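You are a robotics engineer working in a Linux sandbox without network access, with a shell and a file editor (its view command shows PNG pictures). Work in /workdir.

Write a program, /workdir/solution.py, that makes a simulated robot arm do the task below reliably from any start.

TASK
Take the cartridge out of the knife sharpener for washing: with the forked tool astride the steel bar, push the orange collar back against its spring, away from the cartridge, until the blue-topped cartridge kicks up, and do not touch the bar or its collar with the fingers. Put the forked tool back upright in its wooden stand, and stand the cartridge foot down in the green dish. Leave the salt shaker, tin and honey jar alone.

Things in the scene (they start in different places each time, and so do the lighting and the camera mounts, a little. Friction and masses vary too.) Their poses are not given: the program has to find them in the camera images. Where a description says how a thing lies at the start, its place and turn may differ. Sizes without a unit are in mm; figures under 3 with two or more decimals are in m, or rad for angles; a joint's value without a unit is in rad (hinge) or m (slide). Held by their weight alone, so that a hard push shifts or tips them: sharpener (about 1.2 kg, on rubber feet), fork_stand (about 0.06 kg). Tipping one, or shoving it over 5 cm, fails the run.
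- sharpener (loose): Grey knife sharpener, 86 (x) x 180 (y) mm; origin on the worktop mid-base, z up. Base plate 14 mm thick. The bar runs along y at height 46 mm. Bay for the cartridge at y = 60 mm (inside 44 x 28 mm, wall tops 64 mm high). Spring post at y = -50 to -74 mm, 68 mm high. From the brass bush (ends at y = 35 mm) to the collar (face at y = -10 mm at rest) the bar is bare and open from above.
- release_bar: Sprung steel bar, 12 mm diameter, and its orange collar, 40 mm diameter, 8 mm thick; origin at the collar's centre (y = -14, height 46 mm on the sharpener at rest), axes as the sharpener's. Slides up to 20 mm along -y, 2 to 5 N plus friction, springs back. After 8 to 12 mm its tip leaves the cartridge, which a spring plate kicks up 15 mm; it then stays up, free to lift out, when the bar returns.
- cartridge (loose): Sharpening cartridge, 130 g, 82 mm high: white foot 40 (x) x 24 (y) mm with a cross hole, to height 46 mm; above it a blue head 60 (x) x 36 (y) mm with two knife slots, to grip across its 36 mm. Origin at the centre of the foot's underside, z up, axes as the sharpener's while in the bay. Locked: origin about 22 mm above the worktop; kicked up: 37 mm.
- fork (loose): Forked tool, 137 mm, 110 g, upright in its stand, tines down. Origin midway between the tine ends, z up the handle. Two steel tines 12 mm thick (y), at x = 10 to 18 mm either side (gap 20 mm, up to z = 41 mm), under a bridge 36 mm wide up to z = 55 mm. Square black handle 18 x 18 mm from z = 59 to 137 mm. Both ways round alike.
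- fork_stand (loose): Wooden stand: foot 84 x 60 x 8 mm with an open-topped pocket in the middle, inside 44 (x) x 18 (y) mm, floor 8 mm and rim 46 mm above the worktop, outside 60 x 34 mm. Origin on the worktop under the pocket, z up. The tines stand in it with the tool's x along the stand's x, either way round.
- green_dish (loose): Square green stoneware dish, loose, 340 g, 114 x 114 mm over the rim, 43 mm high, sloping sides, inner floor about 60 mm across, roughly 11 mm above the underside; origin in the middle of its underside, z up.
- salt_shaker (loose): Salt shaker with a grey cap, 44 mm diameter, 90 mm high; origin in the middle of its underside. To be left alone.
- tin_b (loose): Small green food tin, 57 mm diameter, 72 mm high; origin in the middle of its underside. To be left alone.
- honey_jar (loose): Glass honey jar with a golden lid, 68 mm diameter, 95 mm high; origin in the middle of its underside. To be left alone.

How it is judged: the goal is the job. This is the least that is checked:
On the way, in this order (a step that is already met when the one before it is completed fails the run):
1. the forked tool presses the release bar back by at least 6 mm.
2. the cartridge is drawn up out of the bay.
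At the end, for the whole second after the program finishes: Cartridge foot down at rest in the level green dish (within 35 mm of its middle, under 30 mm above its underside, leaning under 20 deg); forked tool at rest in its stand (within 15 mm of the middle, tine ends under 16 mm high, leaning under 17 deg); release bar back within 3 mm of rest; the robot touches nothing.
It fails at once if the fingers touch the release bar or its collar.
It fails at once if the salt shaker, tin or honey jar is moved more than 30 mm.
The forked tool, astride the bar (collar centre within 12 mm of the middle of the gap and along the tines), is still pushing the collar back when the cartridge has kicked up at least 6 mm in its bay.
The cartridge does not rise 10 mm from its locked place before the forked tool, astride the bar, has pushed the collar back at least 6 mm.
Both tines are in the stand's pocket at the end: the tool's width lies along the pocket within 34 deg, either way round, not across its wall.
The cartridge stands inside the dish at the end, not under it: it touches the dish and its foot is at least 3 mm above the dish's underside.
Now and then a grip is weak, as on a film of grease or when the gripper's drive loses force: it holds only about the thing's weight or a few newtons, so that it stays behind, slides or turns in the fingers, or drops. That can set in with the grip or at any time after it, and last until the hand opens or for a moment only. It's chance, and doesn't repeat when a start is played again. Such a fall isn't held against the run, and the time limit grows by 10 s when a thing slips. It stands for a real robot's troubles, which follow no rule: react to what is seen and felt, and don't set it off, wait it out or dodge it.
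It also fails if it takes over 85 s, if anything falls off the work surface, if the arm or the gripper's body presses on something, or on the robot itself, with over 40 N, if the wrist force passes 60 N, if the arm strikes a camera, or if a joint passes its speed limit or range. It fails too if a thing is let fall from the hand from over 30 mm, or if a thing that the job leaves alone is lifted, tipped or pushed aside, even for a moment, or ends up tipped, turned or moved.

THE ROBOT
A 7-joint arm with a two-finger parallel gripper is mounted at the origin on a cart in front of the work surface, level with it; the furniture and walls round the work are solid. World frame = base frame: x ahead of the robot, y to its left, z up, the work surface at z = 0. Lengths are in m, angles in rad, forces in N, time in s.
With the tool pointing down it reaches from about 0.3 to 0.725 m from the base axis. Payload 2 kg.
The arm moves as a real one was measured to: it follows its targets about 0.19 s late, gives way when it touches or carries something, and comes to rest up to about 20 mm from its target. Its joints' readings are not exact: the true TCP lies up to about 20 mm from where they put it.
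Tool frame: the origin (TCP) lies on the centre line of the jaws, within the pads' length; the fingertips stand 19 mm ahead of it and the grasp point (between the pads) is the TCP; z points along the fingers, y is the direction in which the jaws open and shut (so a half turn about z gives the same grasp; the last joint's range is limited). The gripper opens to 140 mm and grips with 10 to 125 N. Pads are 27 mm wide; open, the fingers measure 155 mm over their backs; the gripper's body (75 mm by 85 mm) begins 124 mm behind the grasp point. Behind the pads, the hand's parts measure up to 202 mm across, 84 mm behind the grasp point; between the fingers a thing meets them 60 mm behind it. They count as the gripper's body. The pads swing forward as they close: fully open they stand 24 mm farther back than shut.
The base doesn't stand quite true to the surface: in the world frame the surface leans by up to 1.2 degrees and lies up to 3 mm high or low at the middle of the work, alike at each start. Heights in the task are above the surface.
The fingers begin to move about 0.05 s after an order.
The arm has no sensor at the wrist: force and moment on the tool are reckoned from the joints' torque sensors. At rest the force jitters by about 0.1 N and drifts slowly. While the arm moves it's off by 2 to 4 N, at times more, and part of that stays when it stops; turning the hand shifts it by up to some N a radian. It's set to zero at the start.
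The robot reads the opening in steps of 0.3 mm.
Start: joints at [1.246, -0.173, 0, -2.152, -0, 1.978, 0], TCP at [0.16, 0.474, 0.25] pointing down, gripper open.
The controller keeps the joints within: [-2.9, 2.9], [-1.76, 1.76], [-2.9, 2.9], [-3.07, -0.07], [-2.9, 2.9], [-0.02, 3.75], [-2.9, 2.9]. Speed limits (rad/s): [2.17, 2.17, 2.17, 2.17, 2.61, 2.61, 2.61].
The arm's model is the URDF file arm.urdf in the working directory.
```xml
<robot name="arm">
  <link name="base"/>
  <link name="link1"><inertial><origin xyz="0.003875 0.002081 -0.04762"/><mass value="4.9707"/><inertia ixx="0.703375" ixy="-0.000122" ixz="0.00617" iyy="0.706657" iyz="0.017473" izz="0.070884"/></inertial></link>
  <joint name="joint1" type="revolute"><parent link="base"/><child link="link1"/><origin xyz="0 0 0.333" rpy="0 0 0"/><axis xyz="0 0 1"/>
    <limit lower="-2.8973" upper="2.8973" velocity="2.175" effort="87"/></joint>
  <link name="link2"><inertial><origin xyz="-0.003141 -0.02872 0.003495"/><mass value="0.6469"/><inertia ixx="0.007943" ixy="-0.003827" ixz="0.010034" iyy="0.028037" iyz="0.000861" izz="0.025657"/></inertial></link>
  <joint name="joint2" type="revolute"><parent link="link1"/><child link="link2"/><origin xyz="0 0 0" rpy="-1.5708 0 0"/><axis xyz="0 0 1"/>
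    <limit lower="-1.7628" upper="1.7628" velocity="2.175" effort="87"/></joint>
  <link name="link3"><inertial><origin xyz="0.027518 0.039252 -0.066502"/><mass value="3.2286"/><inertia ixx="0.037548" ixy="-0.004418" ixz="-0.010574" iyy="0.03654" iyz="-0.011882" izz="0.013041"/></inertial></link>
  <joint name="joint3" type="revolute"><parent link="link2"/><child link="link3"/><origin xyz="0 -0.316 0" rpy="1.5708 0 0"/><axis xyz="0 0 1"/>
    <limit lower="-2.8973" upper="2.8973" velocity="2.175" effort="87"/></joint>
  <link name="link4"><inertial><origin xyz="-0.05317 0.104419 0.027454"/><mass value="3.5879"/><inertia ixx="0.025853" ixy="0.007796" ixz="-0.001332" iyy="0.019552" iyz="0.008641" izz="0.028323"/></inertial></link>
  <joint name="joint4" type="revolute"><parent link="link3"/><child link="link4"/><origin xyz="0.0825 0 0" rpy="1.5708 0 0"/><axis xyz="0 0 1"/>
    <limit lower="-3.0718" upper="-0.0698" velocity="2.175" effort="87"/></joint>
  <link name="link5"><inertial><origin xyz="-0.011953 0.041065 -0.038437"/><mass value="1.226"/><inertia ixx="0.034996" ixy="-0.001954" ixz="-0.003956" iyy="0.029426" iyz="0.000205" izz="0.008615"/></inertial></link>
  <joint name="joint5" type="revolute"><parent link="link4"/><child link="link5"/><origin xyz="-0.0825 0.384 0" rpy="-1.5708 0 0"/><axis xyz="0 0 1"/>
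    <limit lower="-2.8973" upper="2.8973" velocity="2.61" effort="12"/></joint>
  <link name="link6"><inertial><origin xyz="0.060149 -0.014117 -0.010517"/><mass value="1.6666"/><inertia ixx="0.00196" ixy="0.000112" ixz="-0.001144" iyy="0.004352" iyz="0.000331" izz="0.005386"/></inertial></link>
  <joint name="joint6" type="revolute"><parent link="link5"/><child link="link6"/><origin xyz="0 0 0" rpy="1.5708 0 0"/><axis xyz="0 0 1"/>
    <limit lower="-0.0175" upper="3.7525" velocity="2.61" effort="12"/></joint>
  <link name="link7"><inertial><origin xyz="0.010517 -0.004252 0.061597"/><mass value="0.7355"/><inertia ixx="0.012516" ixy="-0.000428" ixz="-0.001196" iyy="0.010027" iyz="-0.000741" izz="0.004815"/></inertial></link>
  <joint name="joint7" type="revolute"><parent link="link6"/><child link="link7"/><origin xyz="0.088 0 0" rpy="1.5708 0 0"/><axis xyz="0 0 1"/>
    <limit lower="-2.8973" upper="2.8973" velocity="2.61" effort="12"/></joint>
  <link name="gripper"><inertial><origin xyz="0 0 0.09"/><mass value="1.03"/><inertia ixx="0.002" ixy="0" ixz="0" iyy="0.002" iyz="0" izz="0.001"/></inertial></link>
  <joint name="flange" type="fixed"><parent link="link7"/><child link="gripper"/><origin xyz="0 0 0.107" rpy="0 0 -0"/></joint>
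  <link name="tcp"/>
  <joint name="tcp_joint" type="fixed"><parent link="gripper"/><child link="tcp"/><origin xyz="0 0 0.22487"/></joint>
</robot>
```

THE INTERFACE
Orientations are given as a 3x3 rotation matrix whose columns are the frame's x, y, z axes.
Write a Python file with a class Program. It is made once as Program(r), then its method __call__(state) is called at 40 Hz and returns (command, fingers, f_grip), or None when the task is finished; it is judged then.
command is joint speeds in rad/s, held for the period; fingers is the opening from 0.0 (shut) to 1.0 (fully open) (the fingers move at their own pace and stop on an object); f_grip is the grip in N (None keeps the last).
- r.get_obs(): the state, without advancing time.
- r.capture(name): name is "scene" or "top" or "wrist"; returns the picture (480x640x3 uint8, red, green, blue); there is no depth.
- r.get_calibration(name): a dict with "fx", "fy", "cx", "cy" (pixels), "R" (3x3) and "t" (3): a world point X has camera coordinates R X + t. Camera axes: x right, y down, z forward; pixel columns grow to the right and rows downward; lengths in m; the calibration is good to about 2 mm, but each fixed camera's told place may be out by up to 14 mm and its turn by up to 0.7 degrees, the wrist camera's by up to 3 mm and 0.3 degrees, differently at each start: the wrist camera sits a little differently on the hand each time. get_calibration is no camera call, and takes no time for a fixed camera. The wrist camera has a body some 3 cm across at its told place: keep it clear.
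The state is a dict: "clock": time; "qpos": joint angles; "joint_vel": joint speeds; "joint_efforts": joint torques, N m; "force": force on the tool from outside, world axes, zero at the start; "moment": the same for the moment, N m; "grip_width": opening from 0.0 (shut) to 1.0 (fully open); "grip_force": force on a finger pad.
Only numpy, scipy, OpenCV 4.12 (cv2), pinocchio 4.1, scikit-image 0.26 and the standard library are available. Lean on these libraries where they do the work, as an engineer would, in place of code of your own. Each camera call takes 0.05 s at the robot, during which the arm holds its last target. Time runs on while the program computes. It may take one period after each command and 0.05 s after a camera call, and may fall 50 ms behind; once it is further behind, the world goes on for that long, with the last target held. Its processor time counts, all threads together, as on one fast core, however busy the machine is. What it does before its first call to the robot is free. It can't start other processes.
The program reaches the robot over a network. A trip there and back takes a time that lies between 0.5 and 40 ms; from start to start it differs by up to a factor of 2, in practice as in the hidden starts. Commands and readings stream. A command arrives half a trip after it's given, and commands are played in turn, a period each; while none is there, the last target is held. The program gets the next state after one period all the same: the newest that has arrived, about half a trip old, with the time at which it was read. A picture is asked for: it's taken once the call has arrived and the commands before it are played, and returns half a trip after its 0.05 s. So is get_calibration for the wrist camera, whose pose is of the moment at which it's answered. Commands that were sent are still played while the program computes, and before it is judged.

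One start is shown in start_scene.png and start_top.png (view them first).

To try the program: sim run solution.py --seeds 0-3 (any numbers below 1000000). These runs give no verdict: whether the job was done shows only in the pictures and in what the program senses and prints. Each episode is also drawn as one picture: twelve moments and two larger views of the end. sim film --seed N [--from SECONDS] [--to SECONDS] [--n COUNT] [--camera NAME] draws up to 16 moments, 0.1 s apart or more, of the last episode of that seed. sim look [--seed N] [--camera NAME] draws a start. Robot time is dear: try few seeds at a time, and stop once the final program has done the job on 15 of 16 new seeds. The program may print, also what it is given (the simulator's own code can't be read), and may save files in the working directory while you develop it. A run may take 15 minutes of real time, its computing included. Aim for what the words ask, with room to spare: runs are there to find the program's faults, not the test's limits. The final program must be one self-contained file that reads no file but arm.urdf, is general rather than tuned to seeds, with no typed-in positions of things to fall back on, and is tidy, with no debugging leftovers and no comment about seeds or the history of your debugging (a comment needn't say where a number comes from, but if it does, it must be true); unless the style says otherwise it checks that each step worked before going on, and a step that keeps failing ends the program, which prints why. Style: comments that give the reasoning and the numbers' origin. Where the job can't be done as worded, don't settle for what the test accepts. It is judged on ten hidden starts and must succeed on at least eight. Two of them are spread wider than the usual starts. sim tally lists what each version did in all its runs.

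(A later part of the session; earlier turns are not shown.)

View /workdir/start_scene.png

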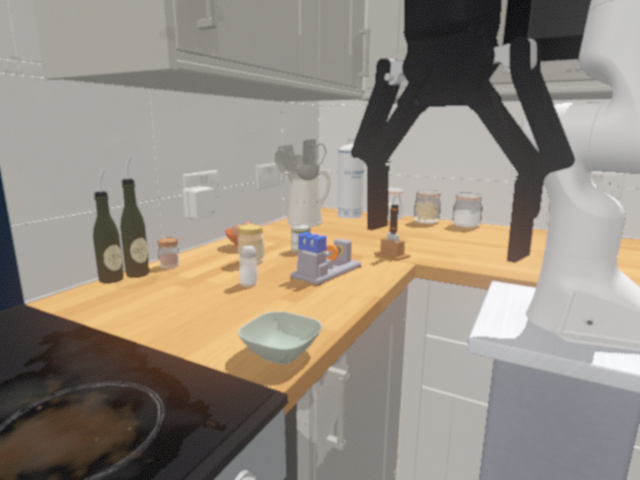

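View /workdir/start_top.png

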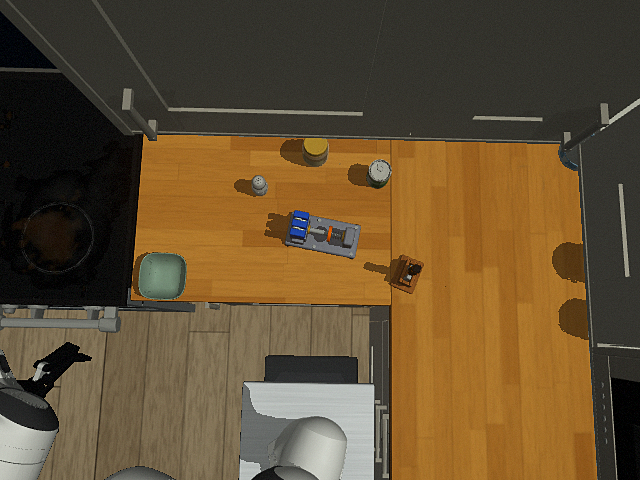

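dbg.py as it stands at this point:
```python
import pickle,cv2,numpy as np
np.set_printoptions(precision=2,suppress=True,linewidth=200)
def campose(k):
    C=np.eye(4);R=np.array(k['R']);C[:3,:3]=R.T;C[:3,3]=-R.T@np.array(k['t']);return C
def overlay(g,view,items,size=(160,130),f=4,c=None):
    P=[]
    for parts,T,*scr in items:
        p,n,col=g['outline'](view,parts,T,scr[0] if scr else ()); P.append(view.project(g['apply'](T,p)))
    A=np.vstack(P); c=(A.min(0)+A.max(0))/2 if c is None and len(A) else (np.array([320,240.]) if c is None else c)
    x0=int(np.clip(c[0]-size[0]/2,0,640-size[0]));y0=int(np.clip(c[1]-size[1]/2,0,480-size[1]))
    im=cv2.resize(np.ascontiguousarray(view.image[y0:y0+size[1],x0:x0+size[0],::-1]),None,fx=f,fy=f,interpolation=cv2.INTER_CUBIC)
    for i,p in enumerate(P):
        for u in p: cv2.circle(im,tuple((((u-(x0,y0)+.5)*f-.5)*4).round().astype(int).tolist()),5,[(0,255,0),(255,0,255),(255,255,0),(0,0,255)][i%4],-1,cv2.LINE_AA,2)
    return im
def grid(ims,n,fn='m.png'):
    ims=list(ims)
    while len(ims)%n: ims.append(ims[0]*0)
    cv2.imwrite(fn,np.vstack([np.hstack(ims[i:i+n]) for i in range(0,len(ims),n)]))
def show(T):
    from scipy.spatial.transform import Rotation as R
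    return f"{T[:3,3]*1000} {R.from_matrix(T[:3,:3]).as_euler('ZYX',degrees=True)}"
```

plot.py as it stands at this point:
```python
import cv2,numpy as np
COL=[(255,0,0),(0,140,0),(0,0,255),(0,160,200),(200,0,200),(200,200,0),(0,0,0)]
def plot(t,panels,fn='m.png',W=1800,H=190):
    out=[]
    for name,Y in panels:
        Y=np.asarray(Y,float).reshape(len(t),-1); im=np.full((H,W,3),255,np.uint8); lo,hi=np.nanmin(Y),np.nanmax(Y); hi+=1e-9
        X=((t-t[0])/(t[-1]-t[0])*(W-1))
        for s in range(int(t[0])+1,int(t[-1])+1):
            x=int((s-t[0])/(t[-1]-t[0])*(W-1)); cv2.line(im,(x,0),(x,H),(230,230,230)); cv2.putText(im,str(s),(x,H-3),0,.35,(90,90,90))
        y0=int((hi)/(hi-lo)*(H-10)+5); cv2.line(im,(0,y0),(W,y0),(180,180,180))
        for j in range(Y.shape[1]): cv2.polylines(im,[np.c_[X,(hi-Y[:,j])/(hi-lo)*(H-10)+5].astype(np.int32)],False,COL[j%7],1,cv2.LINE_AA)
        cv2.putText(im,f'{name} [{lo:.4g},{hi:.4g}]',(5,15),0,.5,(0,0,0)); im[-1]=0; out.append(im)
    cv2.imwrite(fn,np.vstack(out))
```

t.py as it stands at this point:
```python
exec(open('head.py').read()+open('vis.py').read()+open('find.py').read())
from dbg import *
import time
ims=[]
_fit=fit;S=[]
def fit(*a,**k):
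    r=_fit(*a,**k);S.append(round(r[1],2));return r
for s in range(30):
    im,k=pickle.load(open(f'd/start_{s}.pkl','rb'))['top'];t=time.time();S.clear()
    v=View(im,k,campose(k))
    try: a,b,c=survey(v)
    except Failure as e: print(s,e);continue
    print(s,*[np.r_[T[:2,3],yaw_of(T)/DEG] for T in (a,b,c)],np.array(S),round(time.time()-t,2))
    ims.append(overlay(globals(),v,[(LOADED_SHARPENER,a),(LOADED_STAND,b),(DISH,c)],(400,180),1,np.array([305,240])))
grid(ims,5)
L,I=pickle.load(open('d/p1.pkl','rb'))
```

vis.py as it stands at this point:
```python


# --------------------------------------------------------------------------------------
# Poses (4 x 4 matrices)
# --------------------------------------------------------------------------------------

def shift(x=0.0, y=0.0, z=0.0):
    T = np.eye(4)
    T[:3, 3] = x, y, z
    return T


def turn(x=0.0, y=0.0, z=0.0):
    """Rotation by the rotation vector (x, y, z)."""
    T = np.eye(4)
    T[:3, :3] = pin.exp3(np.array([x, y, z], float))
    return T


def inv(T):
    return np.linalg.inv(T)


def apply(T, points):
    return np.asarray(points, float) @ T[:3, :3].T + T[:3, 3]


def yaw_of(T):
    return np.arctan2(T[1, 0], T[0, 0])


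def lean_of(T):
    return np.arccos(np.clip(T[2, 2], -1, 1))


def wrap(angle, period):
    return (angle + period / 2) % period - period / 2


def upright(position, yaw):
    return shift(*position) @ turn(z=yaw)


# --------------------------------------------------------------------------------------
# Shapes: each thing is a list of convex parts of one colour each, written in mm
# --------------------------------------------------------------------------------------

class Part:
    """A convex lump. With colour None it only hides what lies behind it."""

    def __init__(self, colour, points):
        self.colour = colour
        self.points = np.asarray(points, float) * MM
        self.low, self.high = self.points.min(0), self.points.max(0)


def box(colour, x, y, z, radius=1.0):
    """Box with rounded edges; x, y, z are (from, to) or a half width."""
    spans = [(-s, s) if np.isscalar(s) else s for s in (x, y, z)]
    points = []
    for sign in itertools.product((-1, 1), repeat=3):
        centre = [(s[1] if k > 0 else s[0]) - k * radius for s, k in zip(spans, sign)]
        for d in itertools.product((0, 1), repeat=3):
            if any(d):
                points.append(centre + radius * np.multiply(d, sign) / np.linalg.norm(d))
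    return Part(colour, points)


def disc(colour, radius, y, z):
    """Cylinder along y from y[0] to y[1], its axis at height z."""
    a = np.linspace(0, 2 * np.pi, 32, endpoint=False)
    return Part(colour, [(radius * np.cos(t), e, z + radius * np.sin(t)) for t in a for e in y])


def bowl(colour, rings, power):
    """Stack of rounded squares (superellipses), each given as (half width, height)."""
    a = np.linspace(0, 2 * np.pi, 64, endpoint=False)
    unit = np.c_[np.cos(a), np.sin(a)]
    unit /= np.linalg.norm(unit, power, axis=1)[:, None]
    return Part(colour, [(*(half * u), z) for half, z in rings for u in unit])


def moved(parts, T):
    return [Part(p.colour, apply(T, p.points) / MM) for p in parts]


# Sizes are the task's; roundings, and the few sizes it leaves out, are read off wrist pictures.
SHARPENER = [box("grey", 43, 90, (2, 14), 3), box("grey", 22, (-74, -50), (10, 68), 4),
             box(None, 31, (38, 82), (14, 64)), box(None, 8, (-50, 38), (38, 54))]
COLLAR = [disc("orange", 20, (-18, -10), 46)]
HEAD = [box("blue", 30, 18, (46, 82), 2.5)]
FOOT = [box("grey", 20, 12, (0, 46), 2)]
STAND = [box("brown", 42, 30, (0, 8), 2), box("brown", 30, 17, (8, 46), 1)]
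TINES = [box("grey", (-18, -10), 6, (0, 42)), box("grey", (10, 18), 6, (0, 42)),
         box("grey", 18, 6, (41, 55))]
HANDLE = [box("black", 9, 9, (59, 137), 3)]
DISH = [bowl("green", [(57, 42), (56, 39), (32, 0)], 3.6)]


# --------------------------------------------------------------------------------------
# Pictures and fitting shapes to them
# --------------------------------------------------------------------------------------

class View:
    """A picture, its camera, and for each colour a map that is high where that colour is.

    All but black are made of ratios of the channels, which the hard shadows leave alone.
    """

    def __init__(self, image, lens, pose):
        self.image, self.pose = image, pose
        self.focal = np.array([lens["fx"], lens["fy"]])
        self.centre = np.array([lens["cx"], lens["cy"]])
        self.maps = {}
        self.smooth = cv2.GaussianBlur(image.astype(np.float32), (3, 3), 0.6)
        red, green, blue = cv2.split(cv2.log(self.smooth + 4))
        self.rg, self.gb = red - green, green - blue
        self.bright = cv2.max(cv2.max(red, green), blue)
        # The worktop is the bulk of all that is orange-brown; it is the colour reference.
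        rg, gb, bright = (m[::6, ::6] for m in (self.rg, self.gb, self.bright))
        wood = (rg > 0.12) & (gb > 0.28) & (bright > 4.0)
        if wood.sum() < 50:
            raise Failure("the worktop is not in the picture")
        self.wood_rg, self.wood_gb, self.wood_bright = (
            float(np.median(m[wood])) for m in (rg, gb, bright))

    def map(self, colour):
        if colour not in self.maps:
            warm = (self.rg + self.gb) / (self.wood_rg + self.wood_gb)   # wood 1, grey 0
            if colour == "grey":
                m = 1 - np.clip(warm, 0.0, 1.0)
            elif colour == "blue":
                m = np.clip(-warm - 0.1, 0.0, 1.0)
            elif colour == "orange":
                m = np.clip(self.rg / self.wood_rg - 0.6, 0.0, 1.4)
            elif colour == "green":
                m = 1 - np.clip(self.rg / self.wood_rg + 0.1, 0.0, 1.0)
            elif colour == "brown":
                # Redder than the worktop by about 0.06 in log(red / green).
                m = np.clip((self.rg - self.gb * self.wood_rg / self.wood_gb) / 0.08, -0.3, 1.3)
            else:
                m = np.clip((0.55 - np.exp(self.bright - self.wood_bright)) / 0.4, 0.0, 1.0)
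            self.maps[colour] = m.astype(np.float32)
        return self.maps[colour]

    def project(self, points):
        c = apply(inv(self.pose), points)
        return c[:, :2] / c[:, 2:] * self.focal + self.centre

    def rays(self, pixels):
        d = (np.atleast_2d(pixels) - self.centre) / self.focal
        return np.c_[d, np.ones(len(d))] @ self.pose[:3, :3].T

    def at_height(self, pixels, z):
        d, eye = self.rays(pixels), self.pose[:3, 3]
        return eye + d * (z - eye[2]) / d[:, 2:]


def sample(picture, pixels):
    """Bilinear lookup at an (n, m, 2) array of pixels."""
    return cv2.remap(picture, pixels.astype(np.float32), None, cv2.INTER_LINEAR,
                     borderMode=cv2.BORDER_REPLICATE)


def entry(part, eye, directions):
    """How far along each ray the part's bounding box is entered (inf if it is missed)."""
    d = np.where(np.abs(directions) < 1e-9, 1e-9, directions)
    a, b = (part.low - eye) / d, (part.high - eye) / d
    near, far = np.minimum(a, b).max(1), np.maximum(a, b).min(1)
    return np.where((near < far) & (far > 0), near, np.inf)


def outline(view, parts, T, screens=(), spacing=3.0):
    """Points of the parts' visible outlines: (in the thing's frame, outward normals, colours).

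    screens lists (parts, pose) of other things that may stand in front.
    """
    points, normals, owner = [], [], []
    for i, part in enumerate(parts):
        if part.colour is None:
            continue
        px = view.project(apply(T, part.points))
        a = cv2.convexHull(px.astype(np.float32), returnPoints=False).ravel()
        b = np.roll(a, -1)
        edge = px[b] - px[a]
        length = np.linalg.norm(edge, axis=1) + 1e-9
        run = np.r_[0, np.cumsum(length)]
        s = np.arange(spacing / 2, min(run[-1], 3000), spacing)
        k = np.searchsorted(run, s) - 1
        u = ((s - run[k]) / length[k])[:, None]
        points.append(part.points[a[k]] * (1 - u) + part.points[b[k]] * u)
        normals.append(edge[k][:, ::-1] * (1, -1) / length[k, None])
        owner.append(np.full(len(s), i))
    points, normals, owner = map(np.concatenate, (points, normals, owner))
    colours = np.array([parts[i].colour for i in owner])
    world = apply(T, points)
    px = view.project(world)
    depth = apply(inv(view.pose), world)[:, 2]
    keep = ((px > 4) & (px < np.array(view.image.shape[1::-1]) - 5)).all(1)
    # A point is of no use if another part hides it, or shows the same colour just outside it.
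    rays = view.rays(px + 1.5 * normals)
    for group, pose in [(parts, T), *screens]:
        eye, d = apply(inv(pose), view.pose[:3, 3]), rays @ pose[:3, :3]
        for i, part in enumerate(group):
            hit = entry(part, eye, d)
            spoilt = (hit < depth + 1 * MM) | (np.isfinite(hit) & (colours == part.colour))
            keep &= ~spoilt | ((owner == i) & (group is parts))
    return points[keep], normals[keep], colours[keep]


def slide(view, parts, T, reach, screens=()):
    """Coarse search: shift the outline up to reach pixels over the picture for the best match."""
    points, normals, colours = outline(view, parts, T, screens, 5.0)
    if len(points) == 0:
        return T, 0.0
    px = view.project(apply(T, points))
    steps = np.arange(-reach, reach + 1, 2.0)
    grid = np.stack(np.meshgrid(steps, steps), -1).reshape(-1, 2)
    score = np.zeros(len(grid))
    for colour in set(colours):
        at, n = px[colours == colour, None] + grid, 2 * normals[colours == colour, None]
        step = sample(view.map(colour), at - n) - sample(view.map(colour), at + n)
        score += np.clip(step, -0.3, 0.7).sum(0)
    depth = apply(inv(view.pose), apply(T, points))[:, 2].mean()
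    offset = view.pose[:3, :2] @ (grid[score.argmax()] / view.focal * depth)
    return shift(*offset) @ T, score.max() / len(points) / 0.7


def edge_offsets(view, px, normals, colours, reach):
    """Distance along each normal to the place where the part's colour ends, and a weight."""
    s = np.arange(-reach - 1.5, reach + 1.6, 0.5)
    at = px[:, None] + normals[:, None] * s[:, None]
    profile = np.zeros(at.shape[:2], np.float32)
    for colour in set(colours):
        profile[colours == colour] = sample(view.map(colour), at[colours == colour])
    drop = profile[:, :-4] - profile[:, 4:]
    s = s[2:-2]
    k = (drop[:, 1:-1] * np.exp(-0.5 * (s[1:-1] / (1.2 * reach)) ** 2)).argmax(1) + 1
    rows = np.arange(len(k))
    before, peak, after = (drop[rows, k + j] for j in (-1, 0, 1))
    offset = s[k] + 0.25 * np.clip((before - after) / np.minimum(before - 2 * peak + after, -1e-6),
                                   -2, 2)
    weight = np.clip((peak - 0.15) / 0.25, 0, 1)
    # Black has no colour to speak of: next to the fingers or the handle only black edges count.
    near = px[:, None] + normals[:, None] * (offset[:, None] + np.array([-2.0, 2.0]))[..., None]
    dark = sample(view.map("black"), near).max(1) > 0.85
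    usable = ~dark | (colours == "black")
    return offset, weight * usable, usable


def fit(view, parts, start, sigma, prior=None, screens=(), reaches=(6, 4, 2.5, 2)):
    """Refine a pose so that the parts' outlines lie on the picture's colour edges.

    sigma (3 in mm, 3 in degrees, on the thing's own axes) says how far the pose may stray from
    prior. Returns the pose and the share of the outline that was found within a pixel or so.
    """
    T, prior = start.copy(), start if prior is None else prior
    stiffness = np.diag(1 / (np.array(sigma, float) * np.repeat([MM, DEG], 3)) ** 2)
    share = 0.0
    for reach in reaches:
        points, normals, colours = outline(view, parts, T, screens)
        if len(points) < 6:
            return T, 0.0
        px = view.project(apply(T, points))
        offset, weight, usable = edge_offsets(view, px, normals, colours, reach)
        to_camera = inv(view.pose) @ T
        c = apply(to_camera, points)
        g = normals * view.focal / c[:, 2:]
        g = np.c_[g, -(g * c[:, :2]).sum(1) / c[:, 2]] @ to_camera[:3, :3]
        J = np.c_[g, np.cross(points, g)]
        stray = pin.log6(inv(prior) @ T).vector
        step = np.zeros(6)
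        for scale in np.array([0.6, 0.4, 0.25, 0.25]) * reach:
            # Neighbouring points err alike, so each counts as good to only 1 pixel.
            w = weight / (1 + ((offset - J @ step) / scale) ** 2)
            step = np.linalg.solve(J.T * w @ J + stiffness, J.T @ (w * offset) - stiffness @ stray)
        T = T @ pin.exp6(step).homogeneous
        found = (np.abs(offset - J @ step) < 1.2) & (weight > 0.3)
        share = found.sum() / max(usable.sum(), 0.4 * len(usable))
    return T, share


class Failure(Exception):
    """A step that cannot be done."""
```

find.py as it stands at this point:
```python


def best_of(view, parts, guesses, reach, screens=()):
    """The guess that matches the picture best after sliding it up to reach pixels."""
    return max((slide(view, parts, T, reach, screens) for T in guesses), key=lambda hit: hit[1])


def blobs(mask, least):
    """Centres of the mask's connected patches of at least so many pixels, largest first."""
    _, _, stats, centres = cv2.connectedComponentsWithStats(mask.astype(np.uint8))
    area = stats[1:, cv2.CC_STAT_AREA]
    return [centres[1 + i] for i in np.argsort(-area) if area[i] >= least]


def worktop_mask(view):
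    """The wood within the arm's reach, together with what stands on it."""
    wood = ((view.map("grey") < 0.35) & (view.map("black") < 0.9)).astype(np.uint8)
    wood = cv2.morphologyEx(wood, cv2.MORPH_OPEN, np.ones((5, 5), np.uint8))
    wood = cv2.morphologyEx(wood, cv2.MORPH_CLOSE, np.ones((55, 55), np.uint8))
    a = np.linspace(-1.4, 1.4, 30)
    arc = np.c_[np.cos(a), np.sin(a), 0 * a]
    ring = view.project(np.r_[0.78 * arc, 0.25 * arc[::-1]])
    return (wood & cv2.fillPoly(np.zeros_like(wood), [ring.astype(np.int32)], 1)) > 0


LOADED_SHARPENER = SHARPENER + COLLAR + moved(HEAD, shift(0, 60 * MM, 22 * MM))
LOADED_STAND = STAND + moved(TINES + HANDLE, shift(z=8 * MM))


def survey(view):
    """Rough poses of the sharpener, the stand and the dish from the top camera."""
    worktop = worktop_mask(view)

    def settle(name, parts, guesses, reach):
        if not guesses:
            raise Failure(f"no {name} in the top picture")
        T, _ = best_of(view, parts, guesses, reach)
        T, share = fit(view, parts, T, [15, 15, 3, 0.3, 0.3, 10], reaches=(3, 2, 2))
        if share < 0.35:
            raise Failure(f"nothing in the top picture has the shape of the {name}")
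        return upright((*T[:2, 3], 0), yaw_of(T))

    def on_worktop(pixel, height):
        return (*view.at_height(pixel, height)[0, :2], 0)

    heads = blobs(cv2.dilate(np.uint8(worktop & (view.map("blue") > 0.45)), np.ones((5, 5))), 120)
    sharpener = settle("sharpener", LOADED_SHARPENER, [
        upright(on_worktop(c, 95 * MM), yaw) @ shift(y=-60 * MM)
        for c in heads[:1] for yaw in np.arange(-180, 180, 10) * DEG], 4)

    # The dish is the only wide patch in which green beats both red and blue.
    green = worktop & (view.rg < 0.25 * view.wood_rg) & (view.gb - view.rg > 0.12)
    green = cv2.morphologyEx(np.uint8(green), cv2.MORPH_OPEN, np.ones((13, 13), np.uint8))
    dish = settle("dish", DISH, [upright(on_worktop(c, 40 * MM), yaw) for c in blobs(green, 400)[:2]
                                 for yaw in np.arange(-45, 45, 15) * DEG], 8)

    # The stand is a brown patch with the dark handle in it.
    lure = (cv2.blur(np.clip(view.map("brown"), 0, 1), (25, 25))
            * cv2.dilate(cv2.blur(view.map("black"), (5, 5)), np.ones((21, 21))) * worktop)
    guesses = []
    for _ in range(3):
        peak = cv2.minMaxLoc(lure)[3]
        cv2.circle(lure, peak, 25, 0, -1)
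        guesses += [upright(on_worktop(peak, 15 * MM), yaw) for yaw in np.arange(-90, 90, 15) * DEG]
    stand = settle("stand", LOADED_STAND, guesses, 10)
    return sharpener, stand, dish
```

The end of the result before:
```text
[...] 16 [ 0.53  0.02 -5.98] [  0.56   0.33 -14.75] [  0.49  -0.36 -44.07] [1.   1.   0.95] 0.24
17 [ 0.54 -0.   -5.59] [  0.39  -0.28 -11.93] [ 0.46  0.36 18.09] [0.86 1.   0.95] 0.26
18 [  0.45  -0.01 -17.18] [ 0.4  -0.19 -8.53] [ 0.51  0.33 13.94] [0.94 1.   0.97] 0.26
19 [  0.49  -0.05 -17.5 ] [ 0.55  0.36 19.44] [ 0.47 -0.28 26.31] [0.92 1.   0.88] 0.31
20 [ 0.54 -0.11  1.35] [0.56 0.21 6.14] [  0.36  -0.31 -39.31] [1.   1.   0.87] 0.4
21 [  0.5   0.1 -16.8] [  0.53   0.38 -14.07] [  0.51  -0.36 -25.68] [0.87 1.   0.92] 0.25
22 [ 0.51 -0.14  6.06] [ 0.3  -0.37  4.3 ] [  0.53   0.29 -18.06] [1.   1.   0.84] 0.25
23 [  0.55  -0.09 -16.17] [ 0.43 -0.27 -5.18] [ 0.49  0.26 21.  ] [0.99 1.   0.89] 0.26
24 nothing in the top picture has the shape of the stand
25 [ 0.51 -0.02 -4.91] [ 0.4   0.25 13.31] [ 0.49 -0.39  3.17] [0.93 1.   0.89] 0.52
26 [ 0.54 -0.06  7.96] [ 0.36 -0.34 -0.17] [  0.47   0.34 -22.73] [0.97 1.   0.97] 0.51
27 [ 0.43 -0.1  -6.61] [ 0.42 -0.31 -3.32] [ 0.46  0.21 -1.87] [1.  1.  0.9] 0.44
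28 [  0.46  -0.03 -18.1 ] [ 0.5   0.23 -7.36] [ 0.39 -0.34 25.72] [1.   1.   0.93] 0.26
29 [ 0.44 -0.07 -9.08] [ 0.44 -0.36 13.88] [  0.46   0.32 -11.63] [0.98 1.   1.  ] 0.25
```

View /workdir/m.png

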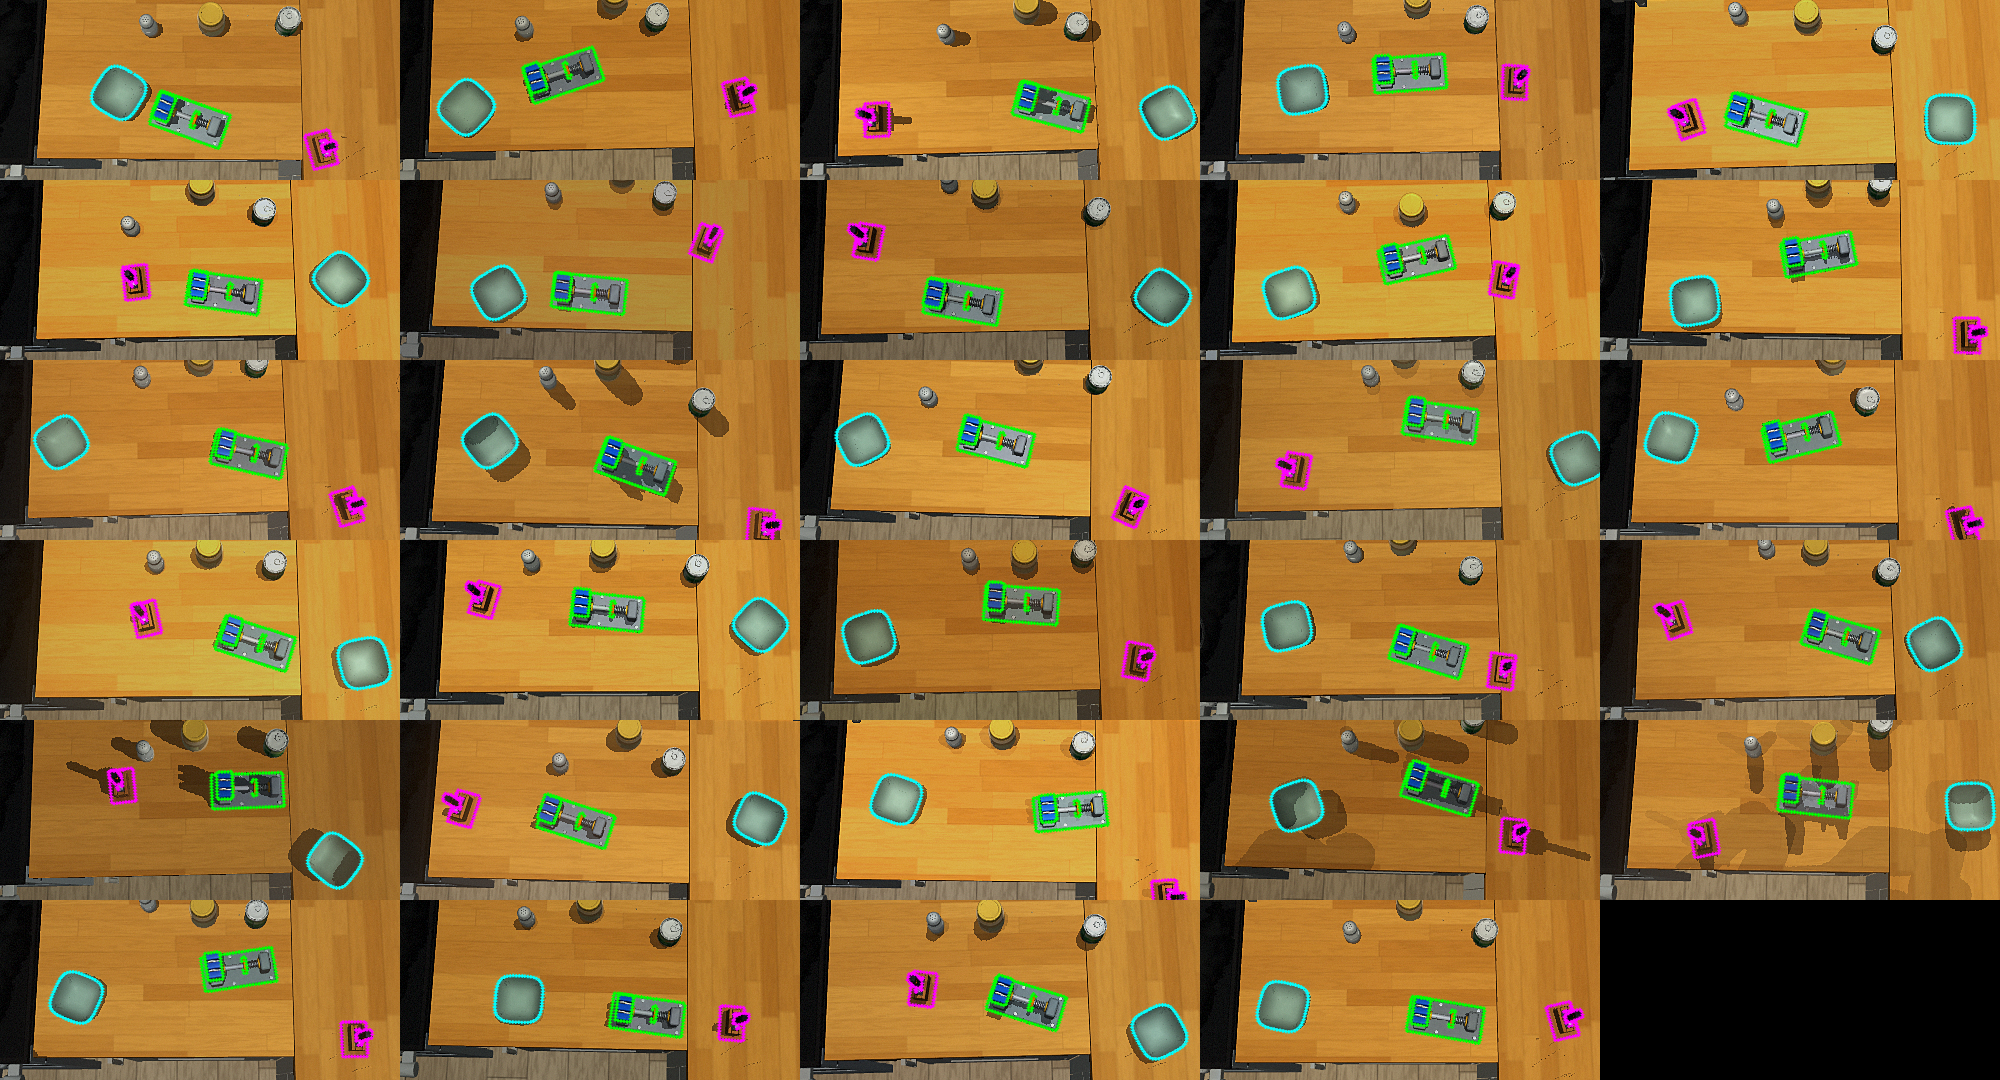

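```bash
cd /workdir; cat > t.py <<'E'
exec(open('head.py').read()+open('vis.py').read()+open('find.py').read())
from dbg import *
ims=[]
g=lambda x:cv2.applyColorMap((np.clip((x+.3)/1.6,0,1)*255).astype(np.uint8),cv2.COLORMAP_TURBO)
for s in (24,4,15):
    im,k=pickle.load(open(f'd/start_{s}.pkl','rb'))['top']
    v=View(im,k,campose(k));print(v.wood_rg,v.wood_gb,np.exp(v.wood_bright),im[280,400:480:6])
    ims+=[cv2.resize(x[120:330,120:500],None,fx=1.7,fy=1.7) for x in (im[...,::-1],g(v.map('brown')),g(v.map('black')*worktop_mask(v)))]
grid(ims,3)
E
python3 t.py
```

View /workdir/m.png

```text
0.25415992736816406 0.9203119277954102 188.33281270957758 [[185 164  70]
 [ 59  33  13]
 [183 136  48]
 [185 154  59]
 [186 150  61]
 [186 150  58]
 [185 159  64]
 [194 171  70]
 [184 117  45]
 [175 113  46]
 [ 55  37  10]
 [178 114  44]
 [187 151  62]
 [187 153  63]]
0.3196601867675781 0.9549920558929443 211.86229828750984 [[231 163  58]
 [213 148  54]
 [207 154  60]
 [208 157  59]
 [210 155  60]
 [ 98  68  25]
 [110 131 117]
 [140 169 146]
 [143 179 155]
 [145 181 155]
 [147 181 157]
 [132 163 141]
 [106 126 110]
 [181 225 223]]
0.30892038345336914 0.9442691802978516 210.1110546998819 [[206 183  72]
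 [229 163  63]
 [208 149  53]
 [206 159  60]
 [208 159  60]
 [207 156  57]
 [208 163  67]
 [150 104  41]
 [109 121 101]
 [154 172 149]
 [170 197 170]
 [170 196 173]
 [156 184 157]
 [140 164 139]]
```

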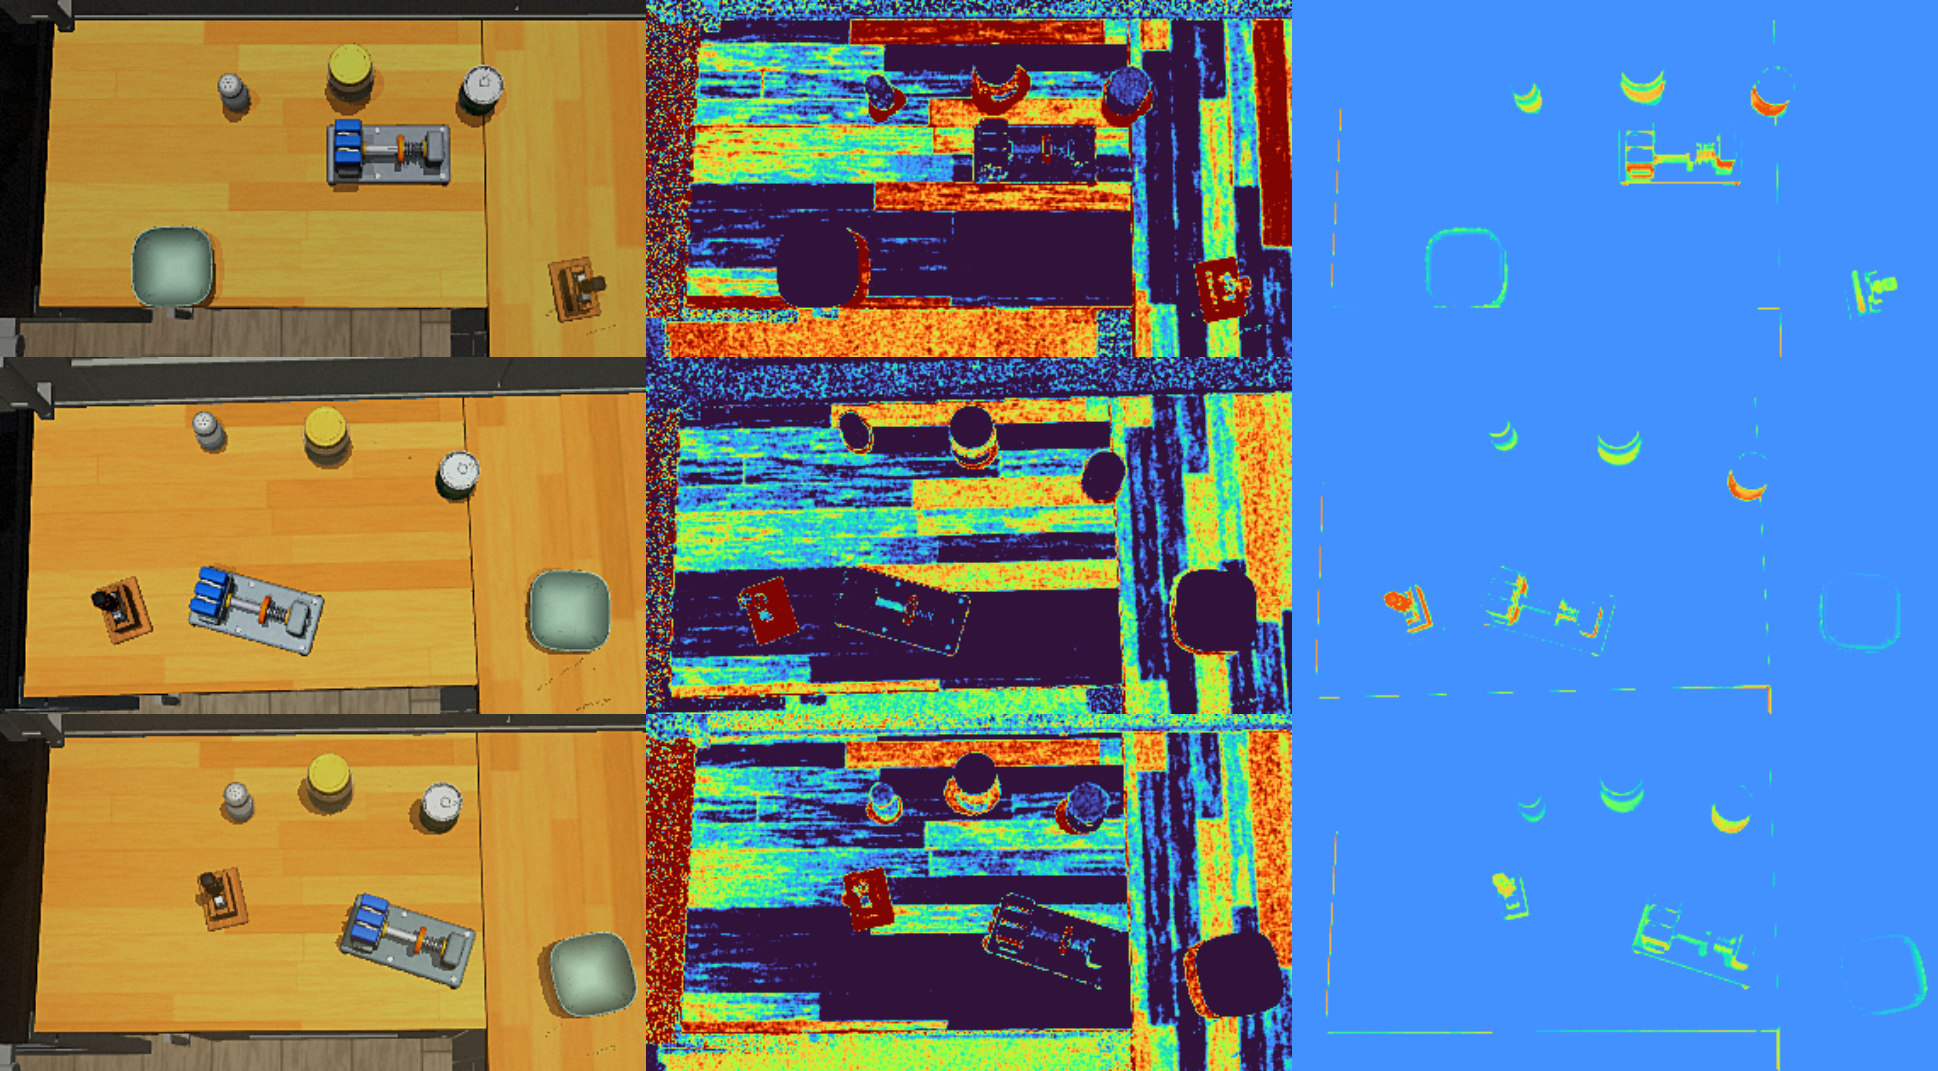

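```bash
cd /workdir; python3 - <<'E'
s=open('vis.py').read()
s=s.replace('''            float(np.median(m[wood])) for m in (rg, gb, bright))
''','''            float(np.median(m[wood])) for m in (rg, gb, bright))
        # Under a strong light the red channel clips and most of the wood looks too yellow, so
        # its hue is taken from the reddest planks.
        self.wood_hue = float(np.percentile(rg[wood] / gb[wood], 85))
''')
s=s.replace("m = np.clip((self.rg - self.gb * self.wood_rg / self.wood_gb) / 0.08, -0.3, 1.3)","m = np.clip((self.rg - self.gb * self.wood_hue) / 0.07, -0.4, 2.0)")
open('vis.py','w').write(s)
s=open('find.py').read()
s=s.replace('''    guesses = []
    for _ in range(3):''','''    for T in (sharpener, dish):
        cv2.circle(lure, view.project([T[:3, 3]])[0].astype(int).tolist(), 35, 0, -1)
    guesses = []
    for _ in range(5):''')
open('find.py','w').write(s)
E
cat > t.py <<'E'
exec(open('head.py').read()+open('vis.py').read()+open('find.py').read())
from dbg import *
for s in range(30):
    im,k=pickle.load(open(f'd/start_{s}.pkl','rb'))['top']
    v=View(im,k,campose(k))
    try: a,b,c=survey(v)
    except Failure as e: print(s,e);continue
    print(s,np.r_[b[:2,3],yaw_of(b)/DEG],end='; ')
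L,I=pickle.load(open('d/p1.pkl','rb'))
m=pin.buildModelFromUrdf('arm.urdf');d=m.createData();f=m.getFrameId('tcp')
pin.framesForwardKinematics(m,d,I[0][0]['qpos']);X=inv(d.oMf[f].homogeneous)@campose(I[0][2]);print(X*1000)
def pads(w):
    h=w*70; back=100*(np.sqrt(1-.0**2)-1)
    z=19-24*(1-np.sqrt(1-(h/107.8)**2))/(1-np.sqrt(1-(70/107.8)**2))
    return [box('black',13.5,(h,h+7.5),(z-65,z),.3),box('black',13.5,(-h-7.5,-h),(z-65,z),.3)]
ims=[]
for i in (0,4,7,6):
    v=View(I[i][1],I[i][2],X);w=I[i][0]['grip_width'];print(w)
    ims.append(overlay(globals(),v,[(pads(w),np.eye(4))],(300,130),3,np.array([295,300])))
grid(ims,2)
E
python3 t.py
```

View /workdir/m.png

```text
0 [ 0.37 -0.24 13.95]; 1 [ 0.45 -0.29 11.66]; 2 [0.44 0.35 2.47]; 3 [ 0.51 -0.25 -4.36]; 4 [ 0.45  0.3  18.4 ]; 5 [0.48 0.2  6.54]; 6 [  0.56  -0.24 -20.42]; 7 [ 0.57  0.34 -8.74]; 8 [  0.48  -0.23 -12.92]; 9 [ 0.35 -0.35 -0.86]; 10 [ 0.34 -0.34 14.66]; 11 [ 0.32 -0.35 -5.97]; 12 [  0.36  -0.28 -23.05]; 13 [ 0.45  0.31 -9.5 ]; 14 [ 0.33 -0.34 12.4 ]; 15 [ 0.53  0.19 13.49]; 16 [  0.56   0.33 -14.41]; 17 [  0.39  -0.28 -12.07]; 18 [ 0.4  -0.19 -8.69]; 19 [ 0.55  0.36 20.02]; 20 [0.56 0.21 6.42]; 21 [  0.53   0.38 -13.94]; 22 [ 0.3  -0.37  4.49]; 23 [ 0.43 -0.27 -4.65]; 24 [ 0.36 -0.3  10.44]; 25 [ 0.4   0.25 12.83]; 26 [ 0.36 -0.34 -0.13]; 27 [ 0.42 -0.32 -3.91]; 28 [ 0.5   0.23 -7.2 ]; 29 [ 0.44 -0.36 13.86]; [[   -1.09   969.42   245.41   -82.11]
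 [-1000.      -1.23     0.42   -12.33]
 [    0.71  -245.41   969.42  -205.03]
 [    0.       0.       0.    1000.  ]]
1.0008
0.4991999999999999
0.1296
0.0
```

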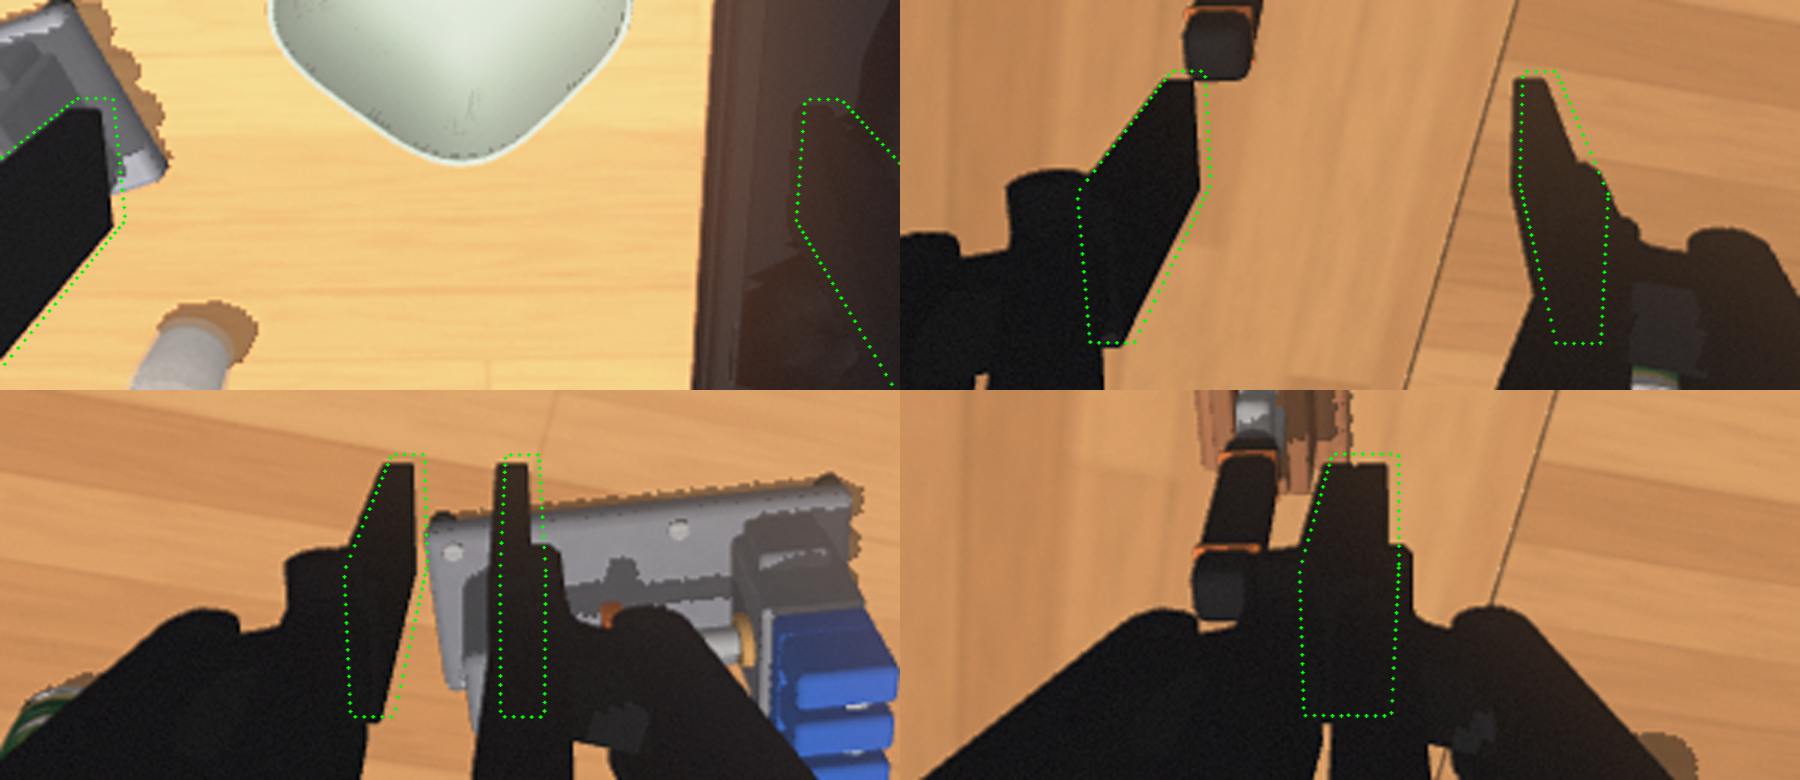

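```bash
cd /workdir; cat > arm.py <<'E'


# --------------------------------------------------------------------------------------
# The arm
# --------------------------------------------------------------------------------------

DT = 0.025
Q_LOW = np.array([-2.9, -1.76, -2.9, -3.07, -2.9, -0.02, -2.9]) + 0.08
Q_HIGH = np.array([2.9, 1.76, 2.9, -0.07, 2.9, 3.75, 2.9]) - 0.08
SPEED_LIMIT = np.array([2.17] * 4 + [2.61] * 3)

# The arm behaves as a spring-damper in each joint plus one at the flange, with dry friction in
# the joints. The figures are a fit to logged free moves.
JOINT_SPRING = np.array([40, 30, 50, 25, 35, 25, 10.0])
JOINT_DAMPER = np.array([5.3, 7.8, 6.0, 5.5, 3.6, 2.5, 1.25])
FLANGE_SPRING = np.repeat([340.0, 15.0], 3)
FLANGE_DAMPER = np.repeat([30.0, 1.9], 3)
FRICTION = np.array([0.70, 0.90, 0.57, 0.85, 1.15, 0.62, 0.39])
DELAY = 3                      # periods from a command to the reading that shows it
KP, KI, COMP, V0, EG = 1.0, 4.0, 0.85, 0.01, 4.0


class Arm:
    """Makes the joint readings follow a reference pose to a fraction of a millimetre.

    Left to itself the arm stops up to 0.04 rad short, where friction balances its springs. So
    the target is put ahead of the reference by what damping, inertia and friction will take,
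    and a PI loop mops up the rest.
    """

    def __init__(self):
        self.model = pin.buildModelFromUrdf("arm.urdf")
        self.data = self.model.createData()
        self.tcp, self.flange = self.model.getFrameId("tcp"), self.model.getFrameId("gripper")
        self.q_ref = None

    def begin(self, q):
        self.q_ref, self.target = q.copy(), q.copy()
        self.past = [q.copy()] * (DELAY + 1)
        self.speed, self.load = np.zeros(7), np.zeros(7)
        self.ref = self.fk(q)

    def fk(self, q):
        pin.framesForwardKinematics(self.model, self.data, q)
        return self.data.oMf[self.tcp].homogeneous.copy()

    def jacobian(self, q, frame):
        return pin.computeFrameJacobian(self.model, self.data, q, frame, pin.LOCAL_WORLD_ALIGNED)

    def ik(self, T, q, rounds):
        """Newton steps towards T; the spare freedom keeps joint 3 near zero (elbow up)."""
        for _ in range(rounds):
            now = self.fk(q)
            error = np.r_[T[:3, 3] - now[:3, 3], pin.log3(T[:3, :3] @ now[:3, :3].T), -q[2]]
            J = np.vstack([self.jacobian(q, self.tcp), np.eye(7)[2]])
            step = np.linalg.solve(J.T @ J + 1e-5 * np.eye(7), J.T @ error)
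            q = np.clip(q + step * min(1, 0.3 / (np.abs(step).max() + 1e-9)), Q_LOW, Q_HIGH)
        return q

    def command(self, q):
        """Joint speeds for this period, given the reading q and the reference q_ref."""
        speed = (self.q_ref - self.past[-1]) / DT
        accel = np.clip((speed - self.speed) / DT, -6, 6)
        self.speed, self.past = speed, self.past[1:] + [self.q_ref.copy()]
        error = self.past[0] - q
        J = self.jacobian(self.q_ref, self.flange)
        spring = np.diag(JOINT_SPRING) + J.T * FLANGE_SPRING @ J
        damper = np.diag(JOINT_DAMPER) + J.T * FLANGE_DAMPER @ J
        mass = pin.crba(self.model, self.data, self.q_ref)
        # Only small errors are integrated, and never to more than a light push.
        self.load += KI * DT * spring @ np.clip(error, -0.005, 0.005)
        self.load = np.clip(self.load, -LOAD_LIMIT, LOAD_LIMIT)
        rub = COMP * FRICTION * np.tanh((speed + EG * error) / V0)
        torque = damper @ speed + mass @ accel + rub + self.load
        wanted = self.q_ref + KP * error + np.linalg.solve(spring, torque)
        wanted = np.clip(wanted, Q_LOW - 0.06, Q_HIGH + 0.06)
        out = np.clip((wanted - self.target) / DT, -0.9 * SPEED_LIMIT, 0.9 * SPEED_LIMIT)
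        self.target = self.target + out * DT
        return out
LOAD_LIMIT = np.array([5, 6, 5, 5, 3, 3, 0.6])
E
cat > osim.py <<'E'
import sys
exec(open('head.py').read()+open('vis.py').read()+open('arm.py').read())
from plot import plot
def HR(p,yaw,tilt): return upright(p,yaw)@turn(y=-tilt)@turn(x=np.pi)
def simulate(delay=.055,fs=1.,stat=1.0,pl=False):
    A=Arm();B=Arm();q=A.ik(HR((.45,-.25,.22),.2,.25),np.array([0,0,0,-2.2,0,2.2,0.]),60);A.begin(q);v=np.zeros(7)
    path=[((.47,-.27,.2),.2,.6),((.47,-.27,.12),.2,1),((.47,-.27,.23),.2,.9),((.53,.1,.22),-.3,1.5),((.533,.098,.2),-.3,.5),((.533,.098,.14),-.3,1.2),((.523,.07,.14),-.3,1.5)]
    refs=[];p0,y0=np.array((.45,-.25,.22)),.2;ends=[]
    for p,y,T in path:
        n=int(T/DT)
        for i in range(1,n+1):
            u=i/n;u=10*u**3-15*u**4+6*u**5;refs.append(HR(p0+(np.array(p)-p0)*u,y0+(y-y0)*u,.25))
        refs+=[refs[-1]]*20;p0,y0=np.array(p),y;ends.append(len(refs)-8)
    tg=[q.copy()];E=[];h=.0025;V=[];VV=[]
    for k,T in enumerate(refs):
        A.q_ref=A.ik(T,A.q_ref,2);c=A.command(q+np.random.randn(7)*2e-5);tg.append(tg[-1]+c*DT);V.append(c)
        P=np.array([0,0,.1]);E.append((apply(B.fk(q),P)-apply(B.fk(A.past[0]),P))*1000);VV.append(v)
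        J=B.jacobian(q,B.flange);K=np.diag(JOINT_SPRING)+J.T*FLANGE_SPRING@J;D=np.diag(JOINT_DAMPER)+J.T*FLANGE_DAMPER@J
        M=pin.crba(B.model,B.data,q)+np.eye(7)*.1;W=np.linalg.inv(M+h*D);lam=np.zeros(7)
        for s in range(10):
            x=max(0,k+s/10-delay/DT+.5);i=min(int(x),len(tg)-2);qt=tg[i]+(tg[i+1]-tg[i])*min(1,x-i)
            vf=W@(M@v+h*(K@(qt-q)+np.array([0,1.,0,-.3,0,0,0])))+W@lam;f=FRICTION*fs*h*np.where(np.abs(v)<.003,stat,1)
            for it in range(4):
                for j in range(7):
                    n=min(max(lam[j]-vf[j]/W[j,j],-f[j]),f[j]);vf+=W[:,j]*(n-lam[j]);lam[j]=n
            v=vf;q=q+h*v
    E=np.array(E);n=np.linalg.norm(E,axis=1)
    if pl: plot(np.arange(len(E))*DT,[('E',E),('cmd',V),('v',VV)],H=300)
    return np.round([np.sqrt((n[30:]**2).mean()),n[30:].max(),n[ends].mean(),np.abs(E[ends[4]:ends[5],:2]).max()],2)
if __name__=='__main__':
  for KP,KI,COMP,V0,EG in [(1,4,.85,.01,4),(1,2,.85,.01,4),(.5,2,.85,.01,4),(.5,2,.85,.01,2),(1,2,.85,.02,4),(1,3,.85,.005,1),(1.5,3,.85,.01,2),(1,3,1,.01,2),(1,3,.7,.01,4),(1,3,.85,.01,2)]:
    print(KP,KI,COMP,V0,EG,simulate(),simulate(.075,.8),simulate(.04,1.2,1.1,pl=True))
E
python3 osim.py
```

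```text
1 4 0.85 0.01 4 [1.41 4.34 0.8  1.46] [1.87 5.24 1.39 1.38] [1.66 4.49 0.86 1.04]
1 2 0.85 0.01 4 [1.29 3.25 0.92 1.11] [1.74 4.64 1.19 1.04] [1.78 4.73 1.1  0.87]
0.5 2 0.85 0.01 4 [1.5  3.62 1.14 0.77] [1.83 5.1  1.01 0.91] [2.16 5.85 1.45 0.98]
0.5 2 0.85 0.01 2 [1.64 3.64 1.34 1.06] [1.83 4.92 0.88 1.09] [2.23 5.82 1.65 1.03]
1 2 0.85 0.02 4 [1.51 3.46 1.2  1.19] [1.79 5.05 0.96 1.26] [1.98 4.73 1.44 0.91]
1 3 0.85 0.005 1 [1.38 3.83 1.   1.36] [1.69 4.94 1.23 1.31] [1.73 4.22 1.18 1.13]
1.5 3 0.85 0.01 2 [1.21 3.86 0.88 1.35] [2.2  5.66 2.04 2.02] [1.5  3.87 1.06 1.  ]
1 3 1 0.01 2 [1.32 3.39 0.95 0.92] [1.84 5.2  1.5  1.53] [1.62 4.2  1.12 0.78]
1 3 0.7 0.01 4 [1.57 4.53 1.05 1.41] [1.75 5.13 0.81 1.37] [2.04 5.3  1.34 1.15]
1 3 0.85 0.01 2 [1.44 3.86 1.03 1.38] [1.78 4.95 1.11 1.39] [1.8  4.35 1.26 1.07]
```

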